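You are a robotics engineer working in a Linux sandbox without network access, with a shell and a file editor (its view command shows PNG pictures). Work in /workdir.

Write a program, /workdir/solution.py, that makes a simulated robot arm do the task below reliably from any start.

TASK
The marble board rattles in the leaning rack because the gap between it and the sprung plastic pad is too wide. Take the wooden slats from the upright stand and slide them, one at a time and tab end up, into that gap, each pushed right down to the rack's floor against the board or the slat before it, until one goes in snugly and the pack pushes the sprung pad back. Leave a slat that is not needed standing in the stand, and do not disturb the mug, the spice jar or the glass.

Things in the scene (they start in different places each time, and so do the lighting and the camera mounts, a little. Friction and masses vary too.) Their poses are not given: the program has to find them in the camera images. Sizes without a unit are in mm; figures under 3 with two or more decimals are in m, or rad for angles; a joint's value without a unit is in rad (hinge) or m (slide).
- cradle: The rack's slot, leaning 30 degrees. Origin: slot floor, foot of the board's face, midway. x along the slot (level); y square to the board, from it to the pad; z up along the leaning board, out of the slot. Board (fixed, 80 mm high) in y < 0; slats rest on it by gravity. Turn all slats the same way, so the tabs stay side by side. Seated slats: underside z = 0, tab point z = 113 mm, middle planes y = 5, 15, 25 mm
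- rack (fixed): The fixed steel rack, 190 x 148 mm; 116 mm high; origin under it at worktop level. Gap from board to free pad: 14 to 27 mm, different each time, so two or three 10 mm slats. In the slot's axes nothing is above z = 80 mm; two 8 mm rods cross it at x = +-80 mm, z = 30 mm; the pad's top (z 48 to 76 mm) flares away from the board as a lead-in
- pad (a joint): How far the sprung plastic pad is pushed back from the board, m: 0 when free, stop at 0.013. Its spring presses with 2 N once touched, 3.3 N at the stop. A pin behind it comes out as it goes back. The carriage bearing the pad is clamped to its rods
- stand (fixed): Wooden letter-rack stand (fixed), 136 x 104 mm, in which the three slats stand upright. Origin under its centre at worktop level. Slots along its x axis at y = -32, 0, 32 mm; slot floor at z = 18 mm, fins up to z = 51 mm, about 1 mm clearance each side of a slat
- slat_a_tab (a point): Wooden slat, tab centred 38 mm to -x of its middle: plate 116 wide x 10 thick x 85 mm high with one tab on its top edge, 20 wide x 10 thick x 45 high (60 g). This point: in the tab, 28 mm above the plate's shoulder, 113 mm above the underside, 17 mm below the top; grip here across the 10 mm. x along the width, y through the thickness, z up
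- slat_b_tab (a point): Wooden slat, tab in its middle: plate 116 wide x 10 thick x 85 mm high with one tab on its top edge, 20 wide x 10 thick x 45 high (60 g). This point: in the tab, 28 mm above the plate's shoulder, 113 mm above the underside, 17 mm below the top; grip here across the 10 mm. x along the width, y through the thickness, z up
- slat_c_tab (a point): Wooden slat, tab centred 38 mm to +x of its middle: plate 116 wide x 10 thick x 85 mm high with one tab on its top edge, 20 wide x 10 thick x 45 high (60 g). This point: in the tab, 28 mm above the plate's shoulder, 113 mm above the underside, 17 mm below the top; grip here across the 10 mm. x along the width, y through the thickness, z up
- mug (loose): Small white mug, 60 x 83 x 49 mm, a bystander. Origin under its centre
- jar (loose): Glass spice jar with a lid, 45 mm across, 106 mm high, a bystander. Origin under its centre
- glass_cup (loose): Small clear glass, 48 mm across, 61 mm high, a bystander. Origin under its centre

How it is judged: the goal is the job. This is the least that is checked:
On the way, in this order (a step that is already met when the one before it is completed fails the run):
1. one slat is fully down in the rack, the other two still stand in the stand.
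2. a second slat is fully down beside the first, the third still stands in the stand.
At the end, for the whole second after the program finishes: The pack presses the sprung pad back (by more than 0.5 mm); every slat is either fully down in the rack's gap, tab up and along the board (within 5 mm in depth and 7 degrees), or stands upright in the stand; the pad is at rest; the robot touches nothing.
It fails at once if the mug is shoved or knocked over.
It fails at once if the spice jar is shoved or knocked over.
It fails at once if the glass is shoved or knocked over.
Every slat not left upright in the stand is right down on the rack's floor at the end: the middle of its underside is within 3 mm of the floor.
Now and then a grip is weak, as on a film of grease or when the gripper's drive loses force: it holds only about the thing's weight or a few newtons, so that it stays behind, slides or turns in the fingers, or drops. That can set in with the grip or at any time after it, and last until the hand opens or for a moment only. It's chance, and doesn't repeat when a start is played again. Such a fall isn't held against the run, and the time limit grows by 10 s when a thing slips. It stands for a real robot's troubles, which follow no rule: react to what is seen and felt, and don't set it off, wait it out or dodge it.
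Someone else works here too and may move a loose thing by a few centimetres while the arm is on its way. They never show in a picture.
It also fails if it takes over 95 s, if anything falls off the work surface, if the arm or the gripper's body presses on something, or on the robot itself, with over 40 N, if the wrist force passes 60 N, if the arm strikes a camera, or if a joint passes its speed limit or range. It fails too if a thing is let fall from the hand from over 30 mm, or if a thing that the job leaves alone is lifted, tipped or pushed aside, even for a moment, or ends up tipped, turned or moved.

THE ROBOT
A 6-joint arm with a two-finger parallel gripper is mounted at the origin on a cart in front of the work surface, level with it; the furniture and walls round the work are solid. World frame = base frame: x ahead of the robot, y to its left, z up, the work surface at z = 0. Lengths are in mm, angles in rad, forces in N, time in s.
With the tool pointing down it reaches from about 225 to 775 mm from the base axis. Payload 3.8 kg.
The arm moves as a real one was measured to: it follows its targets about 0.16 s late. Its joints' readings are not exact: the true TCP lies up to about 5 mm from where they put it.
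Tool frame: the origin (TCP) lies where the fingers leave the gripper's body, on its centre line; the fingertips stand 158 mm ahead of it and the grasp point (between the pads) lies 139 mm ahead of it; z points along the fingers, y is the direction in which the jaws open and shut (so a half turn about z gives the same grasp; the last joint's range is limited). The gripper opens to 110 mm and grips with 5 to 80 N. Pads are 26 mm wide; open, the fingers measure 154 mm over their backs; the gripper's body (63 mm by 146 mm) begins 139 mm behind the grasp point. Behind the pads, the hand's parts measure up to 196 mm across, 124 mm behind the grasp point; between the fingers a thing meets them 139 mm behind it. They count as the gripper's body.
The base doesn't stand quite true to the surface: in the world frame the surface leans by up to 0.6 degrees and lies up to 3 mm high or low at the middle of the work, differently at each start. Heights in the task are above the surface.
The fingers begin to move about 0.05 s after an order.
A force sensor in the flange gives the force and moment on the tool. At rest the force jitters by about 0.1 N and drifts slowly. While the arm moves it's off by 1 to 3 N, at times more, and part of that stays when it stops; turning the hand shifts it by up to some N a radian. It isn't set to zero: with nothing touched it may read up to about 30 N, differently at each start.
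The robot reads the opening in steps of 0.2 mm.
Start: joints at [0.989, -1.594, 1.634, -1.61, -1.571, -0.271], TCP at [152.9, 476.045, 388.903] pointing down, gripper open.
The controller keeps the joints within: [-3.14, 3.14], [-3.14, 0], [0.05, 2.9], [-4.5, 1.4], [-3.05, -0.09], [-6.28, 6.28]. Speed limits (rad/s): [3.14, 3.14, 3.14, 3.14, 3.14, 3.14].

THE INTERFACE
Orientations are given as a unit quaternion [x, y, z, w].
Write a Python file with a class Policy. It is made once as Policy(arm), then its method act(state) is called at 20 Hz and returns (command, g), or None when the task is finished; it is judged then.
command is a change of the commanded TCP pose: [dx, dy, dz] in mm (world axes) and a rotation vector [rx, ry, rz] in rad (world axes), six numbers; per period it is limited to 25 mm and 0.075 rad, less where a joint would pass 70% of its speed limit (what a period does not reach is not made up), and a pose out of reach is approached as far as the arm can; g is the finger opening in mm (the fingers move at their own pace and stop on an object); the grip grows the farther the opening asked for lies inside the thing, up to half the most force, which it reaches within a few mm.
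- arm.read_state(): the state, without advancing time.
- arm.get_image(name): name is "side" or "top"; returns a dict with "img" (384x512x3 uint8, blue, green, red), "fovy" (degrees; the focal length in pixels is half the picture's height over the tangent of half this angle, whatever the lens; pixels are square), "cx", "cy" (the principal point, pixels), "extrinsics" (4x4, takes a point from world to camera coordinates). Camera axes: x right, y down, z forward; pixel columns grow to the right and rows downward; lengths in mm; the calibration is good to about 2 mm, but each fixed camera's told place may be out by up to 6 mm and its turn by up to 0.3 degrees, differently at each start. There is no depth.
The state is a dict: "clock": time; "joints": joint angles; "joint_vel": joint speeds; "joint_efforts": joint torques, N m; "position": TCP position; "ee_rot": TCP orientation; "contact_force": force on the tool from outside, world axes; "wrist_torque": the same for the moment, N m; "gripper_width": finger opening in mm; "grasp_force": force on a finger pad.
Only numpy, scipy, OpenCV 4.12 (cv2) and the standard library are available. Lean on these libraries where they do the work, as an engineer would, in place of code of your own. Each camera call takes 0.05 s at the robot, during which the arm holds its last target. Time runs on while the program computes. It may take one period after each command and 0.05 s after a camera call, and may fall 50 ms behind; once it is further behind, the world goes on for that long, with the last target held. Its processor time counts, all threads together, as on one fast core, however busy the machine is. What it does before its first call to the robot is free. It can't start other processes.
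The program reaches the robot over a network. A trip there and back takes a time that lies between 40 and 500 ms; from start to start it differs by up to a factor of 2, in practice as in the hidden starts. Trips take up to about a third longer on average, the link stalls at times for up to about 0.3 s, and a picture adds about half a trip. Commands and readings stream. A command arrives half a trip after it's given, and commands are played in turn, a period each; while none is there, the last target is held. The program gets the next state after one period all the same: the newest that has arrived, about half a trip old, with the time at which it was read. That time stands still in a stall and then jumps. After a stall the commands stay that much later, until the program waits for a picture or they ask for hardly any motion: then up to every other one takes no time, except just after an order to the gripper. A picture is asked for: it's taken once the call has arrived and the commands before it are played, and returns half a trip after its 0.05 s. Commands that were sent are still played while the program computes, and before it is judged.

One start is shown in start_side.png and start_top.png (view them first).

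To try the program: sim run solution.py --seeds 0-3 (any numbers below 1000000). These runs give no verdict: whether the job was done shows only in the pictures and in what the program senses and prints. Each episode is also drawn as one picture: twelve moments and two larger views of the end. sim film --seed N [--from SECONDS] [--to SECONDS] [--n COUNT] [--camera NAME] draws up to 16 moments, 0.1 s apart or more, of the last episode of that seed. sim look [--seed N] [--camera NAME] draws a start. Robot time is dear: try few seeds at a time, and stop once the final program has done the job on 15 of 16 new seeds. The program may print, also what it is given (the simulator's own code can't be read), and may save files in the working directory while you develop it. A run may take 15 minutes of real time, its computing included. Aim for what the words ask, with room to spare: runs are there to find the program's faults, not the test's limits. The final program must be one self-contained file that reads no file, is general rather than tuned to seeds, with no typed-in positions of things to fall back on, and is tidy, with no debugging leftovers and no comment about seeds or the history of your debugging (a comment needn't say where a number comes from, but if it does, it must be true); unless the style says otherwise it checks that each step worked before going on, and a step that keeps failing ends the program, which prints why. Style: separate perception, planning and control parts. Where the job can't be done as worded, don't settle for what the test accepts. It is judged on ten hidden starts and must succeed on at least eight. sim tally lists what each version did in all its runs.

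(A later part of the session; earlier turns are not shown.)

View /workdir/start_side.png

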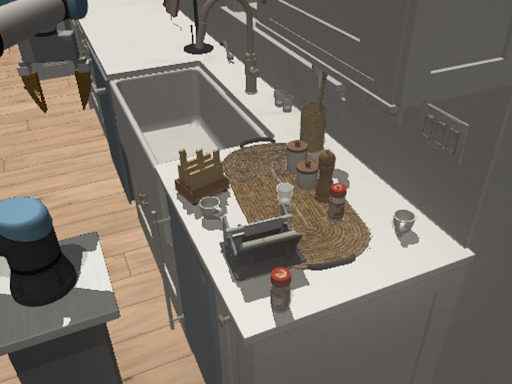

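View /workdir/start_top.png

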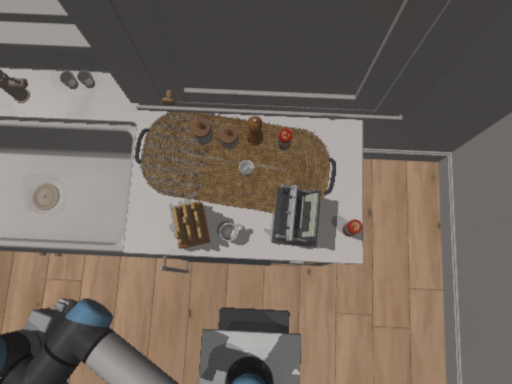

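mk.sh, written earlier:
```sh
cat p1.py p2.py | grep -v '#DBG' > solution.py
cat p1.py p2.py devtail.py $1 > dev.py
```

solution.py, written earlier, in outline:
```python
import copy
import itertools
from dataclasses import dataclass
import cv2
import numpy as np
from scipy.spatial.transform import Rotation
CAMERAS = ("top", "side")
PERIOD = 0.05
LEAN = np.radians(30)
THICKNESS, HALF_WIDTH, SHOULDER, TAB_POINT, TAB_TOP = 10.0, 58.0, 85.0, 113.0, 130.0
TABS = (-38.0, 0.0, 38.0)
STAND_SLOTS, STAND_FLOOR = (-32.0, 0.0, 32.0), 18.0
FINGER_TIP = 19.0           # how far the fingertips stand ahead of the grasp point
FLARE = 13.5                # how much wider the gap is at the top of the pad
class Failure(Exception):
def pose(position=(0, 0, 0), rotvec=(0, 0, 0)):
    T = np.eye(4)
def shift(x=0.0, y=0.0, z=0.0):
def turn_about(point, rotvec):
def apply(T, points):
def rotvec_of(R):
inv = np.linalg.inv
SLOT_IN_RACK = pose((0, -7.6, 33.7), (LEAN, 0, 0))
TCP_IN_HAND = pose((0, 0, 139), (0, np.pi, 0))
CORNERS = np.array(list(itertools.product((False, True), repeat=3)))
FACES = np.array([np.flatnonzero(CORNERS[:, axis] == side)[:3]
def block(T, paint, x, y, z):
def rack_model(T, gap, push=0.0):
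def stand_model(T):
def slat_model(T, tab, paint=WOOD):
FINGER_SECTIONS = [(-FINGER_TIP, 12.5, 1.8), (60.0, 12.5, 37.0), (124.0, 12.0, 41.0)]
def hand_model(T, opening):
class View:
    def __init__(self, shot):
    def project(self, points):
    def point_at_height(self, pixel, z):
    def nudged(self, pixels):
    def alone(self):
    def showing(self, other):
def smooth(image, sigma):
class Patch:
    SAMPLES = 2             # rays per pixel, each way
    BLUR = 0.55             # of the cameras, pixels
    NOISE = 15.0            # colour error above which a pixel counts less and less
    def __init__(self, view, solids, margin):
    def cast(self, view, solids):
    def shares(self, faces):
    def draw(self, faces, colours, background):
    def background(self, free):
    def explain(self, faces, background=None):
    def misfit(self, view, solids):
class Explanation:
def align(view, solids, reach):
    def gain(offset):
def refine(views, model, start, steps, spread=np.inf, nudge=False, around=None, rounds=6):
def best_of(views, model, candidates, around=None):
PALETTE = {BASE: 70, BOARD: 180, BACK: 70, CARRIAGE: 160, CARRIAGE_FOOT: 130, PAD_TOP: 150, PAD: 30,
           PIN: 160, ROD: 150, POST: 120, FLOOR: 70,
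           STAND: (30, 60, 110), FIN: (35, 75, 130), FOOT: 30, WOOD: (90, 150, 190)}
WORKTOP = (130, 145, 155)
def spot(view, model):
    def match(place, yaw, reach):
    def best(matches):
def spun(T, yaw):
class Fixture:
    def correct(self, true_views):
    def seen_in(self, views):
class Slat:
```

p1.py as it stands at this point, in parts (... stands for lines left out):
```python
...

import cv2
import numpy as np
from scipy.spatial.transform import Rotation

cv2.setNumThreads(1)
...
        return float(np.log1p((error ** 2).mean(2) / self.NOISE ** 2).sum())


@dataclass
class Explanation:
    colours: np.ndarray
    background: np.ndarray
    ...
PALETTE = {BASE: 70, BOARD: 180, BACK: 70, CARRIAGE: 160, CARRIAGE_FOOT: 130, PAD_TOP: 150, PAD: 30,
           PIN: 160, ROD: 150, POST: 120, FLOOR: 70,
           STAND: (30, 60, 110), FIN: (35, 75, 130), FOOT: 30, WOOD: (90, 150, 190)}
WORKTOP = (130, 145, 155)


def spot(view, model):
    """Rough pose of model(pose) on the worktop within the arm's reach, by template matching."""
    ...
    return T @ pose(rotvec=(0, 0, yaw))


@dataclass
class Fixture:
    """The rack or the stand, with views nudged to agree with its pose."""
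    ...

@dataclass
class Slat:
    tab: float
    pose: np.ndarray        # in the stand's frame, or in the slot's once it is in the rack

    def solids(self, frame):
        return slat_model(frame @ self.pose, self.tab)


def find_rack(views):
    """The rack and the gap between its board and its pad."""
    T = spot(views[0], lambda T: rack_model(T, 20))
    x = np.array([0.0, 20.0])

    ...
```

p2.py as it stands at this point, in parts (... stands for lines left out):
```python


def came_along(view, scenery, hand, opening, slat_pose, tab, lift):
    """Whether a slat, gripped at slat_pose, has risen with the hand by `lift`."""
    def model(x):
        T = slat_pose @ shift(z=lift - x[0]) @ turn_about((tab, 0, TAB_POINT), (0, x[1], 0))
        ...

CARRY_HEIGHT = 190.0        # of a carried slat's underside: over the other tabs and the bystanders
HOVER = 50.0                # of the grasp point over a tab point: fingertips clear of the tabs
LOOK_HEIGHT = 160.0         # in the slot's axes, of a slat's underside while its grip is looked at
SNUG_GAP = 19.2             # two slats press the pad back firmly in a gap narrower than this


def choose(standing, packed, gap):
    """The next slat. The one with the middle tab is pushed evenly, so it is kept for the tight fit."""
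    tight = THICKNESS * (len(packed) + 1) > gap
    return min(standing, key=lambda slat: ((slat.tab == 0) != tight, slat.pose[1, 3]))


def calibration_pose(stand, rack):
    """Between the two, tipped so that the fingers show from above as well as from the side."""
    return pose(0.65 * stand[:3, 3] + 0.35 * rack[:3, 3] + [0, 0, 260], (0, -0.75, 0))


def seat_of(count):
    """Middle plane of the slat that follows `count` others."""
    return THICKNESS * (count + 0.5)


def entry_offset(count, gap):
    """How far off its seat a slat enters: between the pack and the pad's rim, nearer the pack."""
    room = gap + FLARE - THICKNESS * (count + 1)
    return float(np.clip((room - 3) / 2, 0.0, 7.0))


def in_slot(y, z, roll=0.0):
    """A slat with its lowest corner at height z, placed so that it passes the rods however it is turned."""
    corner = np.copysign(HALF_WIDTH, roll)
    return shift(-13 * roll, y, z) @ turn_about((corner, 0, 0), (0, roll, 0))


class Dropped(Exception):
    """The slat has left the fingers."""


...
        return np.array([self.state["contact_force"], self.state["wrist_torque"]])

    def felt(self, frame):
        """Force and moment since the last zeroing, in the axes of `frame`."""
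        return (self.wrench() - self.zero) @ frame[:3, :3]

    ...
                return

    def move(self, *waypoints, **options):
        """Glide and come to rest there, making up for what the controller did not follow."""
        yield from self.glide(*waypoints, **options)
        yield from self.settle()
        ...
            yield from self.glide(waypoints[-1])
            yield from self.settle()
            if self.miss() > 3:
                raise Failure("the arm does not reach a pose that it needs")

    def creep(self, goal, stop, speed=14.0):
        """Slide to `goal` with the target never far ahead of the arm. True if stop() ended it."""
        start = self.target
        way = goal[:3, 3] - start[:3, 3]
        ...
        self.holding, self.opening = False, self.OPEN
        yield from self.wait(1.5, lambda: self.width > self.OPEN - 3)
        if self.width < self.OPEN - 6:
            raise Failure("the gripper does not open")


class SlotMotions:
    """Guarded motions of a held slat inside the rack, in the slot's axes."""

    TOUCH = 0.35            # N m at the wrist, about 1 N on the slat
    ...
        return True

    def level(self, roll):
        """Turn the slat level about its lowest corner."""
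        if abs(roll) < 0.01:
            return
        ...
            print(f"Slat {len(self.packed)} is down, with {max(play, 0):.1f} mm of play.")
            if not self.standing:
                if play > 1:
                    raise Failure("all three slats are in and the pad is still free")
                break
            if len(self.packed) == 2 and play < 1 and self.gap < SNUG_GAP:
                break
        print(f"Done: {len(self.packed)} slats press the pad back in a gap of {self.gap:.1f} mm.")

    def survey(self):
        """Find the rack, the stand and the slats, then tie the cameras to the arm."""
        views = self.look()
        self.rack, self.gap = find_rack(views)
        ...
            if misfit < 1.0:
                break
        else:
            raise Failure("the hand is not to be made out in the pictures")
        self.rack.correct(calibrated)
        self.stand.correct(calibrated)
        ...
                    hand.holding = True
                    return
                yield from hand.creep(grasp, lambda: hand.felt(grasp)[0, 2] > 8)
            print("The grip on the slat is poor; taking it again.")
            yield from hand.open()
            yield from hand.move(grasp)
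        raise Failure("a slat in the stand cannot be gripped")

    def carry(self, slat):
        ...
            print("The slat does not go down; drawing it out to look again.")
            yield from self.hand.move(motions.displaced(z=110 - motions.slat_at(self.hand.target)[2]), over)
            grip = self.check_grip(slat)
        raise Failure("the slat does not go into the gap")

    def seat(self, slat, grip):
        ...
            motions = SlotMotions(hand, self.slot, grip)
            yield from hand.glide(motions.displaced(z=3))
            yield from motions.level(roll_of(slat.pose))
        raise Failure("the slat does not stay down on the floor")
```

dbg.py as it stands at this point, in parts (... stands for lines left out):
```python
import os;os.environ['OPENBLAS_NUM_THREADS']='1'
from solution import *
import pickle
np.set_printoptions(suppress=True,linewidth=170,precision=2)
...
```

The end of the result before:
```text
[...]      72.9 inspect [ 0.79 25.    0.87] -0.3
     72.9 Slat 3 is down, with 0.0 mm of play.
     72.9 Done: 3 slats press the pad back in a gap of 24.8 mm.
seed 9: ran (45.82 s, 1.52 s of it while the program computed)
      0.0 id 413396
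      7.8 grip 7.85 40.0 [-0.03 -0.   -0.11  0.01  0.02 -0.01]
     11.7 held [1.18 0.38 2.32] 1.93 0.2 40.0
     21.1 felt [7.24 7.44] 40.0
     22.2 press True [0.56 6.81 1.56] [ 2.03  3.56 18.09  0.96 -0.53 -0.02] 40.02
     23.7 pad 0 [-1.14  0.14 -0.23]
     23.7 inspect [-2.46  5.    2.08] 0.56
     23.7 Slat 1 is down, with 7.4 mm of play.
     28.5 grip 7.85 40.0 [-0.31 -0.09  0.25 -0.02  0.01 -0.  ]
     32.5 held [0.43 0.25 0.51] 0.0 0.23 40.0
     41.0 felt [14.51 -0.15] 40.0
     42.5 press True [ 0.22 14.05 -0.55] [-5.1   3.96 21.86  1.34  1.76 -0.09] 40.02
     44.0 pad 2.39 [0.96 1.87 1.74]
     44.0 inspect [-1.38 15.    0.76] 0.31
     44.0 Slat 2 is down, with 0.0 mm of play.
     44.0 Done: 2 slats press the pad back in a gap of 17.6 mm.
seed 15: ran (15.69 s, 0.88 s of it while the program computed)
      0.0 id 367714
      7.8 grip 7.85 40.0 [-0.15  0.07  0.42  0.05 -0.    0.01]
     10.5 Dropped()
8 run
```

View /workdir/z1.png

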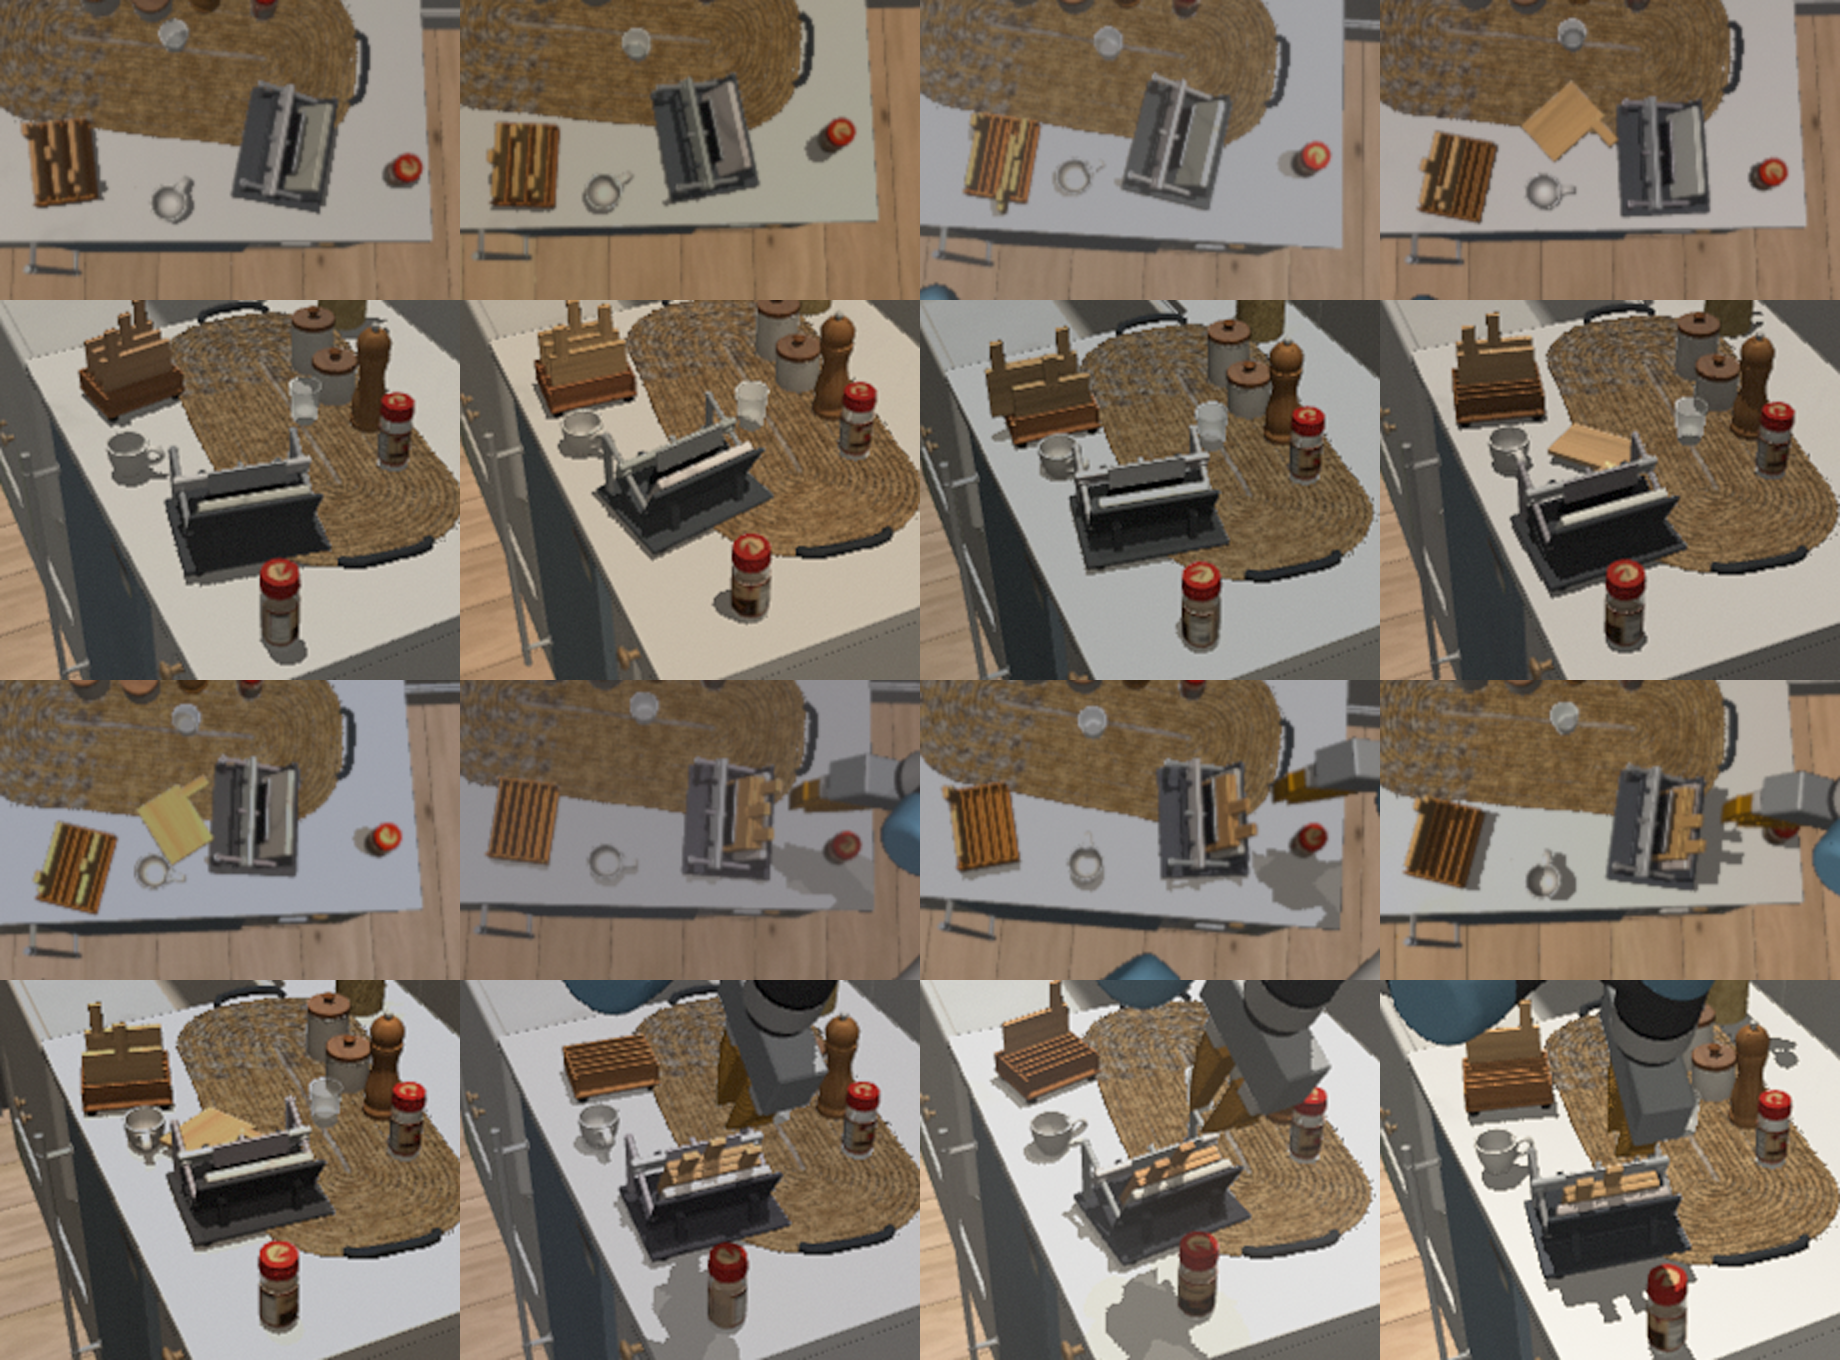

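```bash
cd /workdir; sed -i 's/^from scipy.spatial.transform/from scipy.spatial import Delaunay\nfrom scipy.spatial.transform/' p1.py
python3 - <<'E'
s=open('p1.py').read()
s=s.replace('''        return slat_model(frame @ self.pose, self.tab)
''','''        return slat_model(frame @ self.pose, self.tab)

    def turn_round(self):
        """Describe the same slat from its other face."""
        self.tab, self.pose = -self.tab, spun(self.pose, np.pi)
''')
s=s.replace("# in the stand's frame, or in the slot's once it is in the rack","# in the stand's frame, or in the slot's once it is over the rack")
open('p1.py','w').write(s)
E
cat > p2.py <<'E'


def by_tab(tab):
    """Pose in the hand of a slat held squarely across the thickness of its tab."""
    return shift(-tab, 0, -TAB_POINT)


def roll_of(T):
    return float(np.arctan2(T[0, 2], T[2, 2]))


def came_along(view, scenery, slat_pose, tab, lift):
    """Whether a slat, gripped at slat_pose, has risen with the hand by `lift`."""
    def model(x):
        T = slat_pose @ shift(z=lift - x[0]) @ turn_about((tab, 0, TAB_POINT), (0, x[1], 0))
        return scenery + slat_model(T, tab)

    around = slat_model(slat_pose, tab) + slat_model(slat_pose @ shift(z=lift), tab)
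    x = best_of([view], model, itertools.product(np.linspace(0, lift, 5), (0, -0.12, 0.12)), around)
    (lag, roll), _, _ = refine([view], model, x, (1.5, 0.025), around=around, rounds=3)
    print("along", lag, np.degrees(roll)) #DBG
    return abs(lag) < 6 and abs(roll) < 0.08


def see_grip(views, scenery, hand, opening, tab, grip, may_slip=True):
    """Pose of the held slat, meant to be `grip`, relative to the hand as the arm reports it.

    The unknowns are the arm's error (3) and how far the slat has slid (2) and turned (1).
    """
    def slat(x):
        return shift(*x[:3]) @ pose((x[3], 0, x[4]), (0, x[5], 0)) @ grip

    def model(x):
        return (scenery + hand_model(hand @ shift(*x[:3]), opening)
                + slat_model(hand @ slat(x), tab, LOOSE_WOOD))

    def extent(guesses):
        return [solid for x in guesses for solid in slat_model(hand @ slat(x), tab)]

    x, spread = np.zeros(6), (2, 2, 2, 1.5, 1, 0.005)
    if may_slip:
        guesses = [(0, 0, 0, 0, up, roll) for up in (0, -10, -20) for roll in np.radians(range(-32, 33, 8))]
        x, spread = best_of(views, model, guesses, extent(guesses)), (2, 2, 2, 3, 8, 0.2)
    x, _, misfit = refine(views, model, x, (1.5,) * 5 + (0.025,), spread, around=extent([x]), rounds=8)
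    print("held", x[:5], np.degrees(x[5]), misfit) #DBG
    if misfit > POOR_FIT:
        raise Failure("the slat in the hand is not to be made out in the pictures")
    if abs(x[5]) < 0.05:                # so small a turn is more likely noise than slip
        x[5] = 0
    return slat(x)


def on_corner(x, y, z, roll):
    """A slat turned in its own plane about its lower corner, which is at height z."""
    return shift(x, y, z) @ turn_about((np.copysign(HALF_WIDTH, roll), 0, 0), (0, roll, 0))


def see_upright(views, scenery, frame, tab, guesses, spread):
    """Pose in `frame` of a slat that stands about as one of the guesses for on_corner(); else None.

    `spread` is the room for it to differ in x, y, z, pitch and roll.
    """
    def solids(T):
        return slat_model(frame @ T, tab, LOOSE_WOOD)

    poses = [on_corner(*guess) for guess in guesses]
    start = best_of(views, lambda T: scenery + solids(T), poses, [s for T in poses for s in solids(T)])

    def placed(x):
        return start @ turn_about((0, 0, SHOULDER / 2), (x[3], x[4], 0)) @ shift(*x[:3])

    x, _, _ = refine(views, lambda x: scenery + solids(placed(x)), np.zeros(5), (1.5, 1.5, 1.5, 0.025, 0.025),
                     spread, around=solids(start), rounds=8)
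    share = min(wood_share(view, scenery + solids(placed(x))) for view in views)
    print("upright", placed(x)[:3, 3], np.degrees(rotvec_of(placed(x)[:3, :3])), share) #DBG
    return placed(x) if share > 0.75 else None


def woody(image):
    hue, saturation, _ = cv2.split(cv2.cvtColor(image, cv2.COLOR_BGR2HSV))
    return (hue > 15) & (hue < 75) & (saturation > 0.2)


def wood_share(view, solids):
    """How much of what should show of the loose slat has the colour of wood."""
    patch = Patch(view, [solid for solid in solids if solid[1] == LOOSE_WOOD], 2)
    present, shares = patch.shares(patch.cast(view, solids))
    shown = shares[..., (present - 1) // 6 == LOOSE_WOOD].sum(2) > 0.8
    return woody(patch.image)[shown].mean() if shown.any() else 1.0


def see_lying(views, scenery, ground, tab):
    """A slat that has come to lie on the worktop, with its y axis up; None if there is none."""
    top = views[0]
    now, before = smooth(top.image, 1.0), smooth(top.backdrop, 1.0)
    shadow = woody(before) & (now.sum(2) < before.sum(2))
    fresh = (woody(now) & (np.abs(now - before).max(2) > 14) & ~shadow).astype(np.uint8)
    for corners, _ in scenery:
        cv2.fillConvexPoly(fresh, cv2.convexHull(top.project(corners).round().astype(np.int32)), 0)
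    depth = cv2.distanceTransform(cv2.morphologyEx(fresh, cv2.MORPH_CLOSE, np.ones((3, 3))), cv2.DIST_L2, 3)
    _, radius, _, pixel = cv2.minMaxLoc(depth)
    if radius < 7:
        return None
    middle = top.point_at_height(pixel, ground + THICKNESS / 2)

    def flat(place, yaw):
        return pose(place, (0, 0, yaw)) @ pose(rotvec=(np.pi / 2, 0, 0)) @ shift(z=-SHOULDER / 2)

    def match(yaw, tab):
        solids = slat_model(flat(middle, yaw), tab)
        patch, reach = Patch(top, solids, 1), 12
        outline = 1 - patch.shares(patch.cast(top, solids))[1][..., 0]
        size = np.array(outline.shape[::-1]) + 2 * reach
        area = cv2.getRectSubPix(np.float32(fresh), tuple(size), tuple(patch.low - reach + (size - 1) / 2))
        _, score, _, corner = cv2.minMaxLoc(cv2.matchTemplate(area, outline, cv2.TM_CCORR))
        return score, flat(top.point_at_height(np.add(pixel, corner) - reach, middle[2]), yaw), tab

    _, start, tab = max((match(yaw, side) for yaw in np.radians(range(0, 360, 6)) for side in {tab, -tab}),
                        key=lambda m: m[0])

    def placed(x):
        return start @ turn_about((0, 0, SHOULDER / 2), x[3:]) @ shift(*x[:3])

    x, _, misfit = refine(views, lambda x: scenery + slat_model(placed(x), tab, LOOSE_WOOD), np.zeros(6),
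                          (1.5,) * 3 + (0.025,) * 3, (8, 3, 8, 0.04, 0.2, 0.04),
                          around=slat_model(start, tab), rounds=10)
    print("lying", tab, placed(x)[:3, 3], x, misfit) #DBG
    return Slat(tab, placed(x)) if misfit < POOR_FIT else None


# =============================================================================
# Planning
# =============================================================================

CARRY_HEIGHT = 190.0        # of a carried slat's underside: over the other tabs and the bystanders
HOVER = 45.0                # of the grasp point over a tab point: fingertips clear of the tabs
LOOK_HEIGHT = 160.0         # in the slot's axes, of a slat's underside while its grip is looked at
SNUG_GAP = 19.1             # two slats press the pad back clearly in a gap narrower than this
EDGE_OPENING = 34.0         # for gripping a tab across its width


def choose(standing, packed, gap):
    """The next slat. The one with the middle tab is pushed evenly, so it is kept for the tight fit."""
    last = len(packed) >= (1 if gap < SNUG_GAP else 2)
    return min(standing, key=lambda slat: ((slat.tab == 0) != last, slat.pose[1, 3]))


def grasp_pose(frame, slat):
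    """On the tab, a little high so that the fingertips stay well off the shoulder."""
    return frame @ slat.pose @ shift(slat.tab, 0, TAB_POINT + 2)


def edge_grasp(lying, obstacles):
    """A hand pose that takes a lying slat's tab by its edges from above, clear of the obstacles."""
    hulls = [Delaunay(corners) for corners, _ in obstacles]
    grid = np.array(list(itertools.product(np.linspace(0, 1, 9), repeat=3)))
    weights = np.where(CORNERS, grid[:, None], 1 - grid[:, None]).prod(2)
    for along in (110, 103, 117):
        T = lying.pose @ pose((lying.tab, FINGER_TIP - THICKNESS / 2, along), (-np.pi / 2, 0, 0))
        T = max(spun(T, np.pi / 2), spun(T, -np.pi / 2), key=lambda T: T[1, 1])
        points = np.vstack([weights @ corners for height in (2, 40, 80)
                            for corners, _ in hand_model(T @ shift(z=height), EDGE_OPENING + 2)])
        if not any((hull.find_simplex(points) >= 0).any() for hull in hulls):
            return T
    raise Failure("the fallen slat lies where the fingers cannot get at its tab")


def at_height(T, z):
    return shift(z=z - T[2, 3]) @ T


def calibration_pose(stand, rack):
    """Between the two, tipped so that the fingers show from above as well as from the side."""
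    return pose(0.65 * stand[:3, 3] + 0.35 * rack[:3, 3] + [0, 0, 260], (0, -0.75, 0))


def seat_of(count):
    """Middle plane of the slat that follows `count` others."""
    return THICKNESS * (count + 0.5)


def entry_offset(count, gap):
    """How far off its seat a slat enters: between the pack and the pad's rim, nearer the pack."""
    room = gap + FLARE - THICKNESS * (count + 1)
    return float(np.clip((room - 3) / 2, 0.0, 7.0))


def in_slot(y, z, roll):
    """A slat with its lowest corner at height z, placed so that it passes the rods however it is turned."""
    return on_corner(-13 * roll, y, z, roll)


def to_coordinates(T):
    """Position, heading of the jaws and tilt. Moving evenly in these never winds up the wrist."""
    heading = (np.arctan2(-T[0, 1], T[1, 1]) + 0.75 * np.pi) % (2 * np.pi) - 0.75 * np.pi
    return np.r_[T[:3, 3], heading, rotvec_of((pose(rotvec=(0, 0, -heading)) @ T)[:3, :3])]


def from_coordinates(c):
    return pose(c[:3], (0, 0, c[3])) @ pose(rotvec=c[4:])


def trajectory(poses, speed, overlap):
    """One pose per period, easing through `poses` and rounding the corners between them."""
    turn_rate, acceleration = 1.1, 900.0
    nodes = np.array([to_coordinates(T) for T in poses])
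    legs = np.diff(nodes, axis=0)
    angle = np.linalg.norm(legs[:, 3:], axis=1)
    length = np.linalg.norm(legs[:, :3], axis=1) + 60 * angle
    spans = np.max([np.pi / 2 * length / speed, np.pi / 2 * angle / turn_rate,
                    np.pi * np.sqrt(length / 2 / acceleration), np.full(len(legs), 0.15)], axis=0)
    begins = np.r_[0, np.cumsum(spans[:-1] - overlap * np.minimum(spans[:-1], spans[1:]))]
    for t in np.arange(PERIOD, begins[-1] + spans[-1] + PERIOD, PERIOD):
        done = (1 - np.cos(np.pi * np.clip((t - begins) / spans, 0, 1))) / 2
        yield from_coordinates(nodes[0] + done @ legs)


# =============================================================================
# Control. The motions are generators that yield one command per period.
# =============================================================================

class Blocked(Failure):
    """A free motion met something."""


class Dropped(Exception):
    """The slat has left the fingers."""


class Hand:
    SPEED = 380.0           # mm/s at most
    BUMP = 18.0             # N that stop a free motion
    LEAD = 2.6              # how far a creeping target may lead the arm, which gives 15 N per mm
    OPEN = 26.0
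    FIRM = 30.0             # N on a pad; a sound grip has 40

    def __init__(self, state):
        self.state = state
        self.target = self.pose
        self.opening = self.OPEN
        self.holding = False
        self.zero = self.wrench()

    @property
    def pose(self):
        tcp = pose(self.state["position"], Rotation.from_quat(self.state["ee_rot"]).as_rotvec())
        return tcp @ inv(TCP_IN_HAND)

    @property
    def width(self):
        return self.state["gripper_width"]

    @property
    def firm(self):
        return self.width > THICKNESS / 2 and self.state["grasp_force"] > self.FIRM

    def wrench(self):
        return np.array([self.state["contact_force"], self.state["wrist_torque"]])

    def felt(self, frame):
        """Force and moment since the last zeroing, in the axes of `frame`."""
        return (self.wrench() - self.zero) @ frame[:3, :3]

    def step(self, target):
        old, new = self.target @ TCP_IN_HAND, target @ TCP_IN_HAND
        self.target = target
        yield np.r_[new[:3, 3] - old[:3, 3], rotvec_of(new[:3, :3] @ old[:3, :3].T)]
        if self.holding and self.width < THICKNESS / 2:
            self.holding = False
            raise Dropped

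    def wait(self, seconds, until=lambda: False):
        for _ in range(round(seconds / PERIOD)):
            if until():
                return
            yield from self.step(self.target)

    def miss(self):
        return np.linalg.norm(self.pose[:3, 3] - self.target[:3, 3])

    def settle(self):
        yield from self.wait(1.2, lambda: self.miss() < 0.5)

    def tare(self):
        samples = []
        for _ in range(4):
            yield from self.step(self.target)
            samples.append(self.wrench())
        self.zero = np.mean(samples, axis=0)

    def glide(self, *waypoints, speed=SPEED, overlap=0.35):
        """Move smoothly by way of the poses, stopping at a bump."""
        before = self.wrench()[0]
        for target in trajectory((self.target, *waypoints), speed, overlap):
            yield from self.step(target)
            if np.linalg.norm(self.wrench()[0] - before) > self.BUMP:
                yield from self.give_way()
                raise Blocked("the hand met something on its way")

    def give_way(self):
        """Take the target straight back to where the arm was last known to be."""
        start, end = to_coordinates(self.target), to_coordinates(self.pose)
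        periods = max(np.linalg.norm((end - start)[:3]) / 15, np.linalg.norm((end - start)[3:]) / 0.04)
        for c in np.linspace(start, end, int(periods) + 2)[1:]:
            yield from self.step(from_coordinates(c))

    def move(self, *waypoints, **options):
        """Glide and come to rest there, making up for what the controller did not follow."""
        yield from self.glide(*waypoints, **options)
        yield from self.settle()
        if self.miss() > 3:
            self.target = self.pose
            yield from self.glide(waypoints[-1])
            yield from self.settle()
            if self.miss() > 3:
                raise Failure("the arm does not reach a pose that it needs")

    def creep(self, goal, stop, speed=14.0):
        """Slide to `goal` with the target never far ahead of the arm. True if stop() ended it."""
        start = self.target
        way = goal[:3, 3] - start[:3, 3]
        length = np.linalg.norm(way)
        direction, gone = way / max(length, 1e-9), 0.0
        for _ in range(round((length / 2 + 1) / PERIOD)):
            reached = (self.pose[:3, 3] - start[:3, 3]) @ direction
            if stop():
                return True
            if gone == length and reached > length - 1.2:
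                break
            gone = min(gone + speed * PERIOD, max(reached + self.LEAD, gone), length)
            yield from self.step(pose(gone * direction) @ start)
        return stop()

    def close(self):
        self.opening = 0.0
        yield from self.wait(1.0, lambda: self.firm)
        yield from self.wait(0.1)

    def open(self, opening=OPEN):
        self.holding, self.opening = False, opening
        yield from self.wait(1.5, lambda: self.width > opening - 3)
        if self.width < opening - 6:
            raise Failure("the gripper does not open")


class SlotMotions:
    """Guarded motions of a held slat inside the rack, in the slot's axes."""

    TOUCH = 0.35            # N m at the wrist, about 1 N on the slat
    GIVE = 0.25             # allowance for the bending of fingers and arm under that
    PRESS = 9.0             # N, well above the pad's friction

    def __init__(self, hand, slot, grip):
        self.hand, self.slot, self.grip = hand, slot, grip

    def hand_pose(self, y, z, roll):
        return self.slot @ in_slot(y, z, roll) @ inv(self.grip)

    def slat_at(self, hand_pose):
        return (inv(self.slot) @ hand_pose @ self.grip)[:3, 3]

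    def displaced(self, y=0.0, z=0.0):
        return pose(self.slot[:3, :3] @ (0, y, z)) @ self.hand.target

    def pressed(self):
        return self.hand.felt(self.slot)[0, 2] > self.PRESS

    def enter(self, seat, offset, roll):
        """From over the rack past the top of the pack and the pad's rim. False if it catches on them."""
        hand, at = self.hand, self.hand_pose
        clear = seat + max(offset, 3.0)
        yield from hand.move(at(seat + 14, 105, roll), at(clear, 90, roll), speed=200)
        yield from hand.tare()
        for goal in (at(clear, 82, roll), at(seat + offset, 81, roll), at(seat + offset, 74, roll)):
            if (yield from hand.creep(goal, self.pressed)):
                return False
        return True

    def lower(self, y, roll):
        """On down to just above the floor. False if it is stopped sooner."""
        try:
            yield from self.hand.glide(self.hand_pose(y, 17, roll), speed=65)
        except Blocked:
            return False
        return not (yield from self.hand.creep(self.hand_pose(y, 5, roll), self.pressed))

    def level(self, roll):
        """Turn the slat level about its lowest corner."""
        if abs(roll) < 0.02:
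            return
        corner = apply(self.hand.target @ self.grip, (np.copysign(HALF_WIDTH, roll), 0, 0))
        turns = [turn_about(corner, -share * roll * self.slot[:3, 1]) @ self.hand.target
                 for share in np.linspace(0, 1, 2 + int(abs(roll) / 0.16))[1:]]
        yield from self.hand.glide(*turns, speed=60, overlap=0.5)

    def touch(self, side, y):
        """Move the slat across the slot, to y at most, until it bears on something; its y there or None."""
        trace = []

        def bearing():
            trace.append((-side * self.hand.felt(self.slot)[1, 0], self.slat_at(self.hand.pose)[1]))
            return trace[-1][0] > self.TOUCH

        if not (yield from self.hand.creep(self.displaced(y=y - self.slat_at(self.hand.target)[1]), bearing, 10)):
            return None
        moments, ys = np.transpose(trace[-2:])
        return np.interp(self.TOUCH, moments, ys) - side * self.GIVE

    def feel(self, seat):
        """Lay the slat against the pack. Returns its y there and whether the pad bears on it, or None."""
        if self.hand.felt(self.slot)[1, 0] > self.TOUCH / 2:
            yield from self.hand.move(self.displaced(y=2))
        pack = yield from self.touch(-1, seat - 5)
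        if pack is None:
            return None
        pad = yield from self.touch(1, pack + 3)
        yield from self.hand.glide(self.displaced(y=pack - self.slat_at(self.hand.target)[1]), speed=50)
        print("felt", pack, pad and pad - pack, self.hand.state["grasp_force"]) #DBG
        return pack, pad is not None and pad - pack < 0.8

    def press(self):
        """Push the slat down until it stops. True if that is at the depth of the floor."""
        depth = self.slat_at(self.hand.target)[2] + 14      # a slipping slat lets the hand on to its shoulder
        stopped = yield from self.hand.creep(self.displaced(z=-depth), self.pressed, speed=6)
        z = self.slat_at(self.hand.pose)[2]
        print("press", stopped, z, self.hand.felt(self.slot)[0], self.hand.state["grasp_force"]) #DBG
        yield from self.hand.give_way()
        return stopped and z < 4.5


# =============================================================================
# The job
# =============================================================================

class Policy:
    TRIES = 4
    TEST_LIFT = 20.0

    def __init__(self, arm):
        self.arm = arm
        self.hand = self.script = self.home = None
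        self.rack = self.stand = self.gap = None
        self.standing, self.packed = [], []
        self.bias = None            # y of a held slat in the hand that agrees with the last touch

    def act(self, state):
        if self.script is None:
            self.hand, self.script = Hand(state), self.run()
            self.home = self.hand.pose
        self.hand.state = state
        try:
            return next(self.script), self.hand.opening
        except StopIteration:
            return None
        except Failure as failure:
            print("Stopped:", failure)
            return None

    def look(self, cameras=CAMERAS):
        return [View(self.arm.get_image(name)) for name in cameras]

    @property
    def slot(self):
        return self.rack.pose @ SLOT_IN_RACK

    @property
    def seat(self):
        return seat_of(len(self.packed))

    def pack_solids(self):
        return [solid for slat in self.packed for solid in slat.solids(self.slot)]

    def rack_solids(self):
        push = max(self.seat + THICKNESS / 2 - self.gap, 0)
        return rack_model(self.rack.pose, self.gap, push) + self.pack_solids()

    def stand_solids(self):
        frame = self.stand.pose
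        return stand_model(frame) + [solid for slat in self.standing for solid in slat.solids(frame)]

    def hand_solids(self):
        return hand_model(self.hand.pose, self.hand.width)

    def run(self):
        yield from self.survey()
        while self.standing:
            slat = choose(self.standing, self.packed, self.gap)
            self.standing.remove(slat)
            snug = yield from self.pack(slat)
            self.packed.append(slat)
            print(f"Slat {len(self.packed)} is down, {'against' if snug else 'clear of'} the pad.")
            if snug and len(self.packed) >= (2 if self.gap < SNUG_GAP else 3):
                print(f"Done: {len(self.packed)} slats press the pad back in a gap of {self.gap:.1f} mm.")
                return
        raise Failure("all three slats are in and the pad is still free")

    def survey(self):
        """Find the rack, the stand and the slats, then tie the cameras to the arm."""
        views = self.look()
        self.rack, self.gap = find_rack(views)
        self.stand, self.standing = find_stand(views)
        for attempt in range(self.TRIES):
            aside = shift(0, -30 * attempt, 20 * attempt)
            yield from self.hand.move(aside @ calibration_pose(self.stand.pose, self.rack.pose))
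            shown = [view.showing(new) for view, new in zip(views, self.look())]
            calibrated, misfit = calibrate(shown, self.hand.pose, self.hand.width)
            if misfit < POOR_FIT:
                self.rack.correct(calibrated)
                self.stand.correct(calibrated)
                print("gap", self.gap, "cal", misfit, "rack", self.rack.pose[:3,3], "stand", self.stand.pose[:3,3]) #DBG
                return
        raise Failure("the hand is not to be made out in the pictures")

    def pack(self, slat):
        """Bring one slat to the rack's floor, also if it falls on the way. True if it is snug there."""
        fetch = self.from_stand(slat)
        for _ in range(self.TRIES):
            try:
                grip = yield from fetch
                return (yield from self.push_home(slat, grip))
            except Dropped:
                print("The slat has fallen; looking for it.")
                fetch = self.recover(slat)
        raise Failure("the slat keeps falling")

    def from_stand(self, slat):
        """Take an upright slat into the slot. Returns its pose in the hand, or None if it was let go."""
        if any(other.tab == slat.tab for other in self.packed):
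            slat.turn_round()
        yield from self.take(slat)
        over = self.slot @ shift(0, self.seat + 25, LOOK_HEIGHT) @ inv(by_tab(slat.tab))
        yield from self.hand.move(at_height(self.hand.target, CARRY_HEIGHT + TAB_POINT), over)
        return (yield from self.insert(slat, by_tab(slat.tab), across_thickness=True))

    def take(self, slat):
        """Grip an upright slat and see that it follows the hand."""
        hand, frame = self.hand, self.stand.pose
        grasp = grasp_pose(frame, slat)
        yield from hand.glide(grasp @ shift(z=HOVER + 35), grasp @ shift(z=HOVER - 5))
        yield from hand.move(grasp, speed=80)
        for _ in range(self.TRIES):
            yield from hand.tare()
            yield from hand.close()
            if hand.firm:
                yield from hand.move(grasp @ shift(z=self.TEST_LIFT))
                side = self.stand.views[1].showing(self.look(["side"])[0]).alone()
                follows = came_along(side, self.stand_solids() + self.hand_solids(), frame @ slat.pose,
                                     slat.tab, self.TEST_LIFT)
                yield from hand.wait(PERIOD)
                if follows and hand.firm:
                    hand.holding = True
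                    return
                yield from hand.creep(grasp, lambda: hand.felt(grasp)[0, 2] > 8)
            print("grip", hand.width, hand.state["grasp_force"]) #DBG
            print("The grip on the slat is poor; taking it again.")
            yield from hand.open()
            yield from hand.move(grasp)
        raise Failure("a slat in the stand cannot be gripped")

    def insert(self, slat, meant, across_thickness):
        """From over the rack, slide the slat down to just above the floor.

        Returns its pose in the hand, or None if it had to be let go in the slot.
        """
        hand, over = self.hand, self.hand.target
        offset = entry_offset(len(self.packed), self.gap)
        for _ in range(self.TRIES):
            grip = see_grip(self.rack.seen_in(self.look()), self.pack_solids(), hand.pose, hand.width,
                            slat.tab, meant, may_slip=across_thickness)
            roll = roll_of(grip) if across_thickness else 0.0
            if across_thickness and self.bias is not None:
                grip[1, 3] = self.bias
            motions = SlotMotions(hand, self.slot, grip)
            if (yield from motions.enter(self.seat, offset if across_thickness else offset + 1.5, roll)):
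                break
            print("The slat catches at the mouth of the gap; lifting it to look again.")
            yield from hand.move(motions.displaced(z=25), over)
        else:
            raise Failure("the slat does not go into the gap")
        down = yield from motions.lower(self.seat + min(offset, 3.5), roll)
        if down and across_thickness:
            yield from motions.level(roll)
            return grip
        yield from hand.give_way()
        yield from self.let_go(slat, Hand.OPEN if across_thickness else EDGE_OPENING)
        return None

    def let_go(self, slat, opening=Hand.OPEN):
        """Open the fingers and draw back to where both cameras see the slat in the slot."""
        hand = self.hand
        yield from hand.open(opening)
        clear = hand.target @ shift(z=HOVER)
        lookout = self.slot @ shift(slat.tab, self.seat, TAB_POINT + 110)
        raised = pose(lookout[:3, 3] - clear[:3, 3]) @ clear
        yield from hand.move(clear, *([raised] if opening == EDGE_OPENING else []), lookout)
        yield from hand.open()

    def see_in_slot(self, slat, views, scenery):
        guesses = [(x - 13 * roll, self.seat, z, roll) for x in (-8, 0, 8)
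                   for z, roll in [(0, 0), (8, 0), (18, 0), (32, 0), (46, 0), (0, -0.14), (0, 0.14), (0, -0.3), (0, 0.3)]]
        return see_upright(self.rack.seen_in(views), scenery, self.slot, slat.tab, guesses, (5, 0.05, 5, 0.001, 0.1))

    def push_home(self, slat, grip):
        """Push the slat down against the pack, let go and see that it is there. True if it is snug."""
        hand, snug, on_floor = self.hand, None, False
        for _ in range(self.TRIES):
            if grip is not None:
                motions = SlotMotions(hand, self.slot, grip)
                felt = yield from motions.feel(self.seat)
                if felt and abs(felt[0] - self.seat) < 5:
                    self.bias, snug = grip[1, 3] + self.seat - felt[0], felt[1]
                on_floor = yield from motions.press()
                yield from self.let_go(slat)
            slat.pose = self.see_in_slot(slat, self.look(), self.rack_solids() + self.hand_solids())
            if slat.pose is None:
                raise Dropped
            looks_down = slat.pose[2, 3] < 4.5 and abs(roll_of(slat.pose)) < 0.045
            if looks_down and on_floor and snug is not None:
                return snug
            if any(other.tab == slat.tab for other in self.packed):     # no room for a finger between the tabs
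                if not looks_down:
                    raise Failure("the slat is not down and its tab cannot be gripped")
                return self.seat + THICKNESS / 2 > self.gap
            print("The slat is not surely down; gripping it to push it home.")
            grip = yield from self.grip_in_slot(slat)
        raise Failure("the slat does not stay down on the floor")

    def grip_in_slot(self, slat):
        """Grip a slat that stands in the slot and bring it level just above the floor."""
        hand, roll = self.hand, roll_of(slat.pose)
        grip = shift(y=self.bias or 0.0) @ by_tab(slat.tab)
        grasp = self.slot @ slat.pose @ inv(grip)
        yield from hand.glide(grasp @ shift(z=HOVER))
        yield from hand.move(grasp, speed=80)
        yield from hand.tare()
        yield from hand.close()
        motions = SlotMotions(hand, self.slot, grip)
        yield from hand.move(motions.displaced(z=3))
        yield from motions.level(roll)
        yield from hand.creep(motions.displaced(z=5 - motions.slat_at(hand.target)[2]), motions.pressed)
        return grip

    def recover(self, slat):
        """Find a fallen slat and get it into the slot. Returns as from_stand() does."""
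        hand, fell_at = self.hand, self.hand.pose[:3, 3]
        yield from hand.open()
        clear = hand.target @ shift(z=HOVER)
        yield from hand.move(clear, at_height(clear, max(clear[2, 3], self.home[2, 3])), self.home)
        views = self.look()
        fixtures = rack_model(self.rack.pose, self.gap) + self.pack_solids() + self.stand_solids()
        lying = see_lying(self.rack.seen_in(views), fixtures, self.rack.pose[2, 3], slat.tab)
        if lying:
            slat.tab = lying.tab
            return (yield from self.from_worktop(lying, edge_grasp(lying, fixtures)))
        if min((self.stand, self.rack), key=lambda f: np.linalg.norm(f.pose[:2, 3] - fell_at[:2])) is self.rack:
            if self.see_in_slot(slat, views, self.rack_solids()) is not None:
                lookout = self.slot @ shift(slat.tab, self.seat, TAB_POINT + 110)
                yield from hand.move(at_height(self.home, lookout[2, 3] + 30), lookout)
                return None
        else:
            slat.pose = self.see_on_stand(slat, views)
            if slat.pose is not None:
                return (yield from self.from_stand(slat))
        raise Failure("the fallen slat is neither upright nor flat on the worktop")

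    def see_on_stand(self, slat, views):
        """Where a slat stands that fell back into a slot of the stand, or on to its fins or its ends."""
        taken = [other.pose[1, 3] for other in self.standing]
        free = [y for y in (-32, -16, 0, 16, 32) if y not in taken]
        guesses = [(0, y, STAND_FLOOR, 0) for y in free]
        for y, x in itertools.product(free, (-48, -32, -16, 16, 32, 48)):
            guesses += [(x, y, 49, 0), (x, y, 34, -0.15 * np.sign(x)), (x, y, STAND_FLOOR, -0.3 * np.sign(x))]
        views = [view.alone() for view in self.stand.seen_in(views)]
        return see_upright(views, self.stand_solids(), self.stand.pose, slat.tab, guesses, (8, 5, 8, 0.1, 0.15))

    def from_worktop(self, slat, grasp):
        """Take a lying slat by the edges of its tab and leave it standing in the slot."""
        hand = self.hand
        yield from hand.open(EDGE_OPENING)
        yield from hand.glide(at_height(grasp, self.home[2, 3]), grasp @ shift(z=70))
        yield from hand.move(grasp @ shift(z=13), speed=120)
        yield from hand.tare()
        if (yield from hand.creep(grasp @ shift(z=-4), lambda: hand.felt(grasp)[0, 2] > 4, speed=8)):
            height = (inv(grasp) @ hand.pose)[2, 3]
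            print("table", height) #DBG
            if height > 6:
                raise Failure("the fingers do not get down beside the fallen slat's tab")
            slat.pose, grasp = slat.pose @ shift(y=height), grasp @ shift(z=height)
        yield from hand.move(grasp @ shift(z=1.0))
        yield from hand.close()
        print("edge", hand.width, hand.state["grasp_force"]) #DBG
        if not hand.firm:
            raise Dropped
        hand.holding = True
        grip = inv(hand.target) @ slat.pose
        over = self.slot @ shift(0, self.seat + 25, LOOK_HEIGHT) @ inv(grip)
        yield from hand.glide(hand.target @ shift(z=40), at_height(hand.target, over[2, 3]), speed=250)
        yield from hand.move(over)
        return (yield from self.insert(slat, grip, across_thickness=False))
E
python3 - <<'E'
s=open('p1.py').read()
s=s.replace('''WORKTOP = (130, 145, 155)
''','''WORKTOP = (130, 145, 155)
POOR_FIT = 0.8              # a misfit from refine() above which the model is not on the thing
''')
open('p1.py','w').write(s)
E
sh mk.sh; cat p1.py p2.py > full.py; sed -i 's/from solution import/from full import/' dbg.py; echo 'cat p1.py p2.py > full.py' >> mk.sh
cat > td.py <<'E'
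from dbg import *
import time
for i in (27786,63940,367714,49279,63097):
    log,pics=pickle.load(open(f'drops/r{i}.pkl','rb'));v0=V(pics[0]);P=Policy(None);P.rack,P.gap=find_rack(v0);P.stand,P.standing=find_stand(v0);p=pics[1]
    c,_=calibrate([a.showing(b) for a,b in zip(v0,V(p))],p['hand'],p['w']);P.rack.correct(c);P.stand.correct(c)
    s=choose(P.standing,[],P.gap);P.standing.remove(s);print(i,s.tab,s.pose[:3,3]);vs=V(pics[-1]);t=time.time()
    fx=rack_model(P.rack.pose,P.gap)+P.stand_solids();ly=see_lying(P.rack.seen_in(vs),fx,P.rack.pose[2,3],s.tab)
    if ly:
        try: print(edge_grasp(ly,fx)[:3,3])
        except Failure as e: print(e)
        im=show(P.rack.seen_in(vs),fx+slat_model(ly.pose,ly.tab,LOOSE_WOOD),3,slat_model(ly.pose,ly.tab))
    else:
        T=P.see_on_stand(s,vs);im=show([v.alone() for v in P.stand.seen_in(vs)],P.stand_solids()+slat_model(P.stand.pose@T,s.tab,LOOSE_WOOD),3)
    print(time.time()-t);P.see_in_slot(s,vs,P.rack_solids())
    R=np.vstack([R,im[:250]]) if i!=27786 else im[:250]
cv2.imwrite('z1.png',R)
E
sed -i 's/^    tab: float$/    tab: float/; ' p1.py; python3 - <<'E'
s=open('/workdir/p1.py').read()
s=s.replace("@dataclass\nclass Slat","@dataclass(eq=False)\nclass Slat")
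open('/workdir/p1.py','w').write(s)
E
sh mk.sh; python3 td.py
```

View /workdir/z1.png

```text
27786 -38.0 [  0.75 -32.    18.  ]
lying 38.0 [ 19.7  724.58  10.46] [-8.8   2.93 10.62  0.04  0.01 -0.02] 0.145549938082695
[ 85.18 821.44  18.89]
0.3260939121246338
upright [8.56 5.   6.66] [ 0.01 -7.88  0.  ] 0.0
63940 -38.0 [  2.23 -32.    18.  ]
lying 38.0 [-14.43 744.     2.08] [ 8.92  0.09  4.94  0.01 -0.13 -0.03] 0.15561725199222565
[ 99.44 719.01  14.25]
0.32331275939941406
upright [8.57 5.   7.45] [ 0.   -0.13  0.  ] 0.0
367714 -38.0 [ 1.48  0.   18.  ]
lying -38.0 [-51.98 779.24  -0.41] [-5.89 -0.24  0.07  0.02 -0.02 -0.01] 0.0352700799703598
[ 62.88 798.96  12.16]
0.2569894790649414
upright [ 3.07  4.99 -9.17] [ 0.01 -6.47  0.  ] 0.0
49279 38.0 [ -0.13 -32.    18.  ]
lying 38.0 [ -9.93 736.21   2.  ] [ 2.59  1.05  0.33  0.02  0.02 -0.01] 0.16874593496322632
[ 44.34 839.43  13.82]
0.25736117362976074
upright [-8.64  4.99  6.46] [ 0.   -6.06  0.  ] 0.0
63097 38.0 [-1.12  0.   18.  ]
lying 38.0 [ 29.79 731.72   1.65] [-9.47  2.61  9.94  0.03 -0.03 -0.01] 0.14182162284851074
[ 99.66 825.27  12.02]
0.3586618900299072
upright [  7.66   4.99 -16.08] [ 0.01 -2.77  0.  ] 0.0
```

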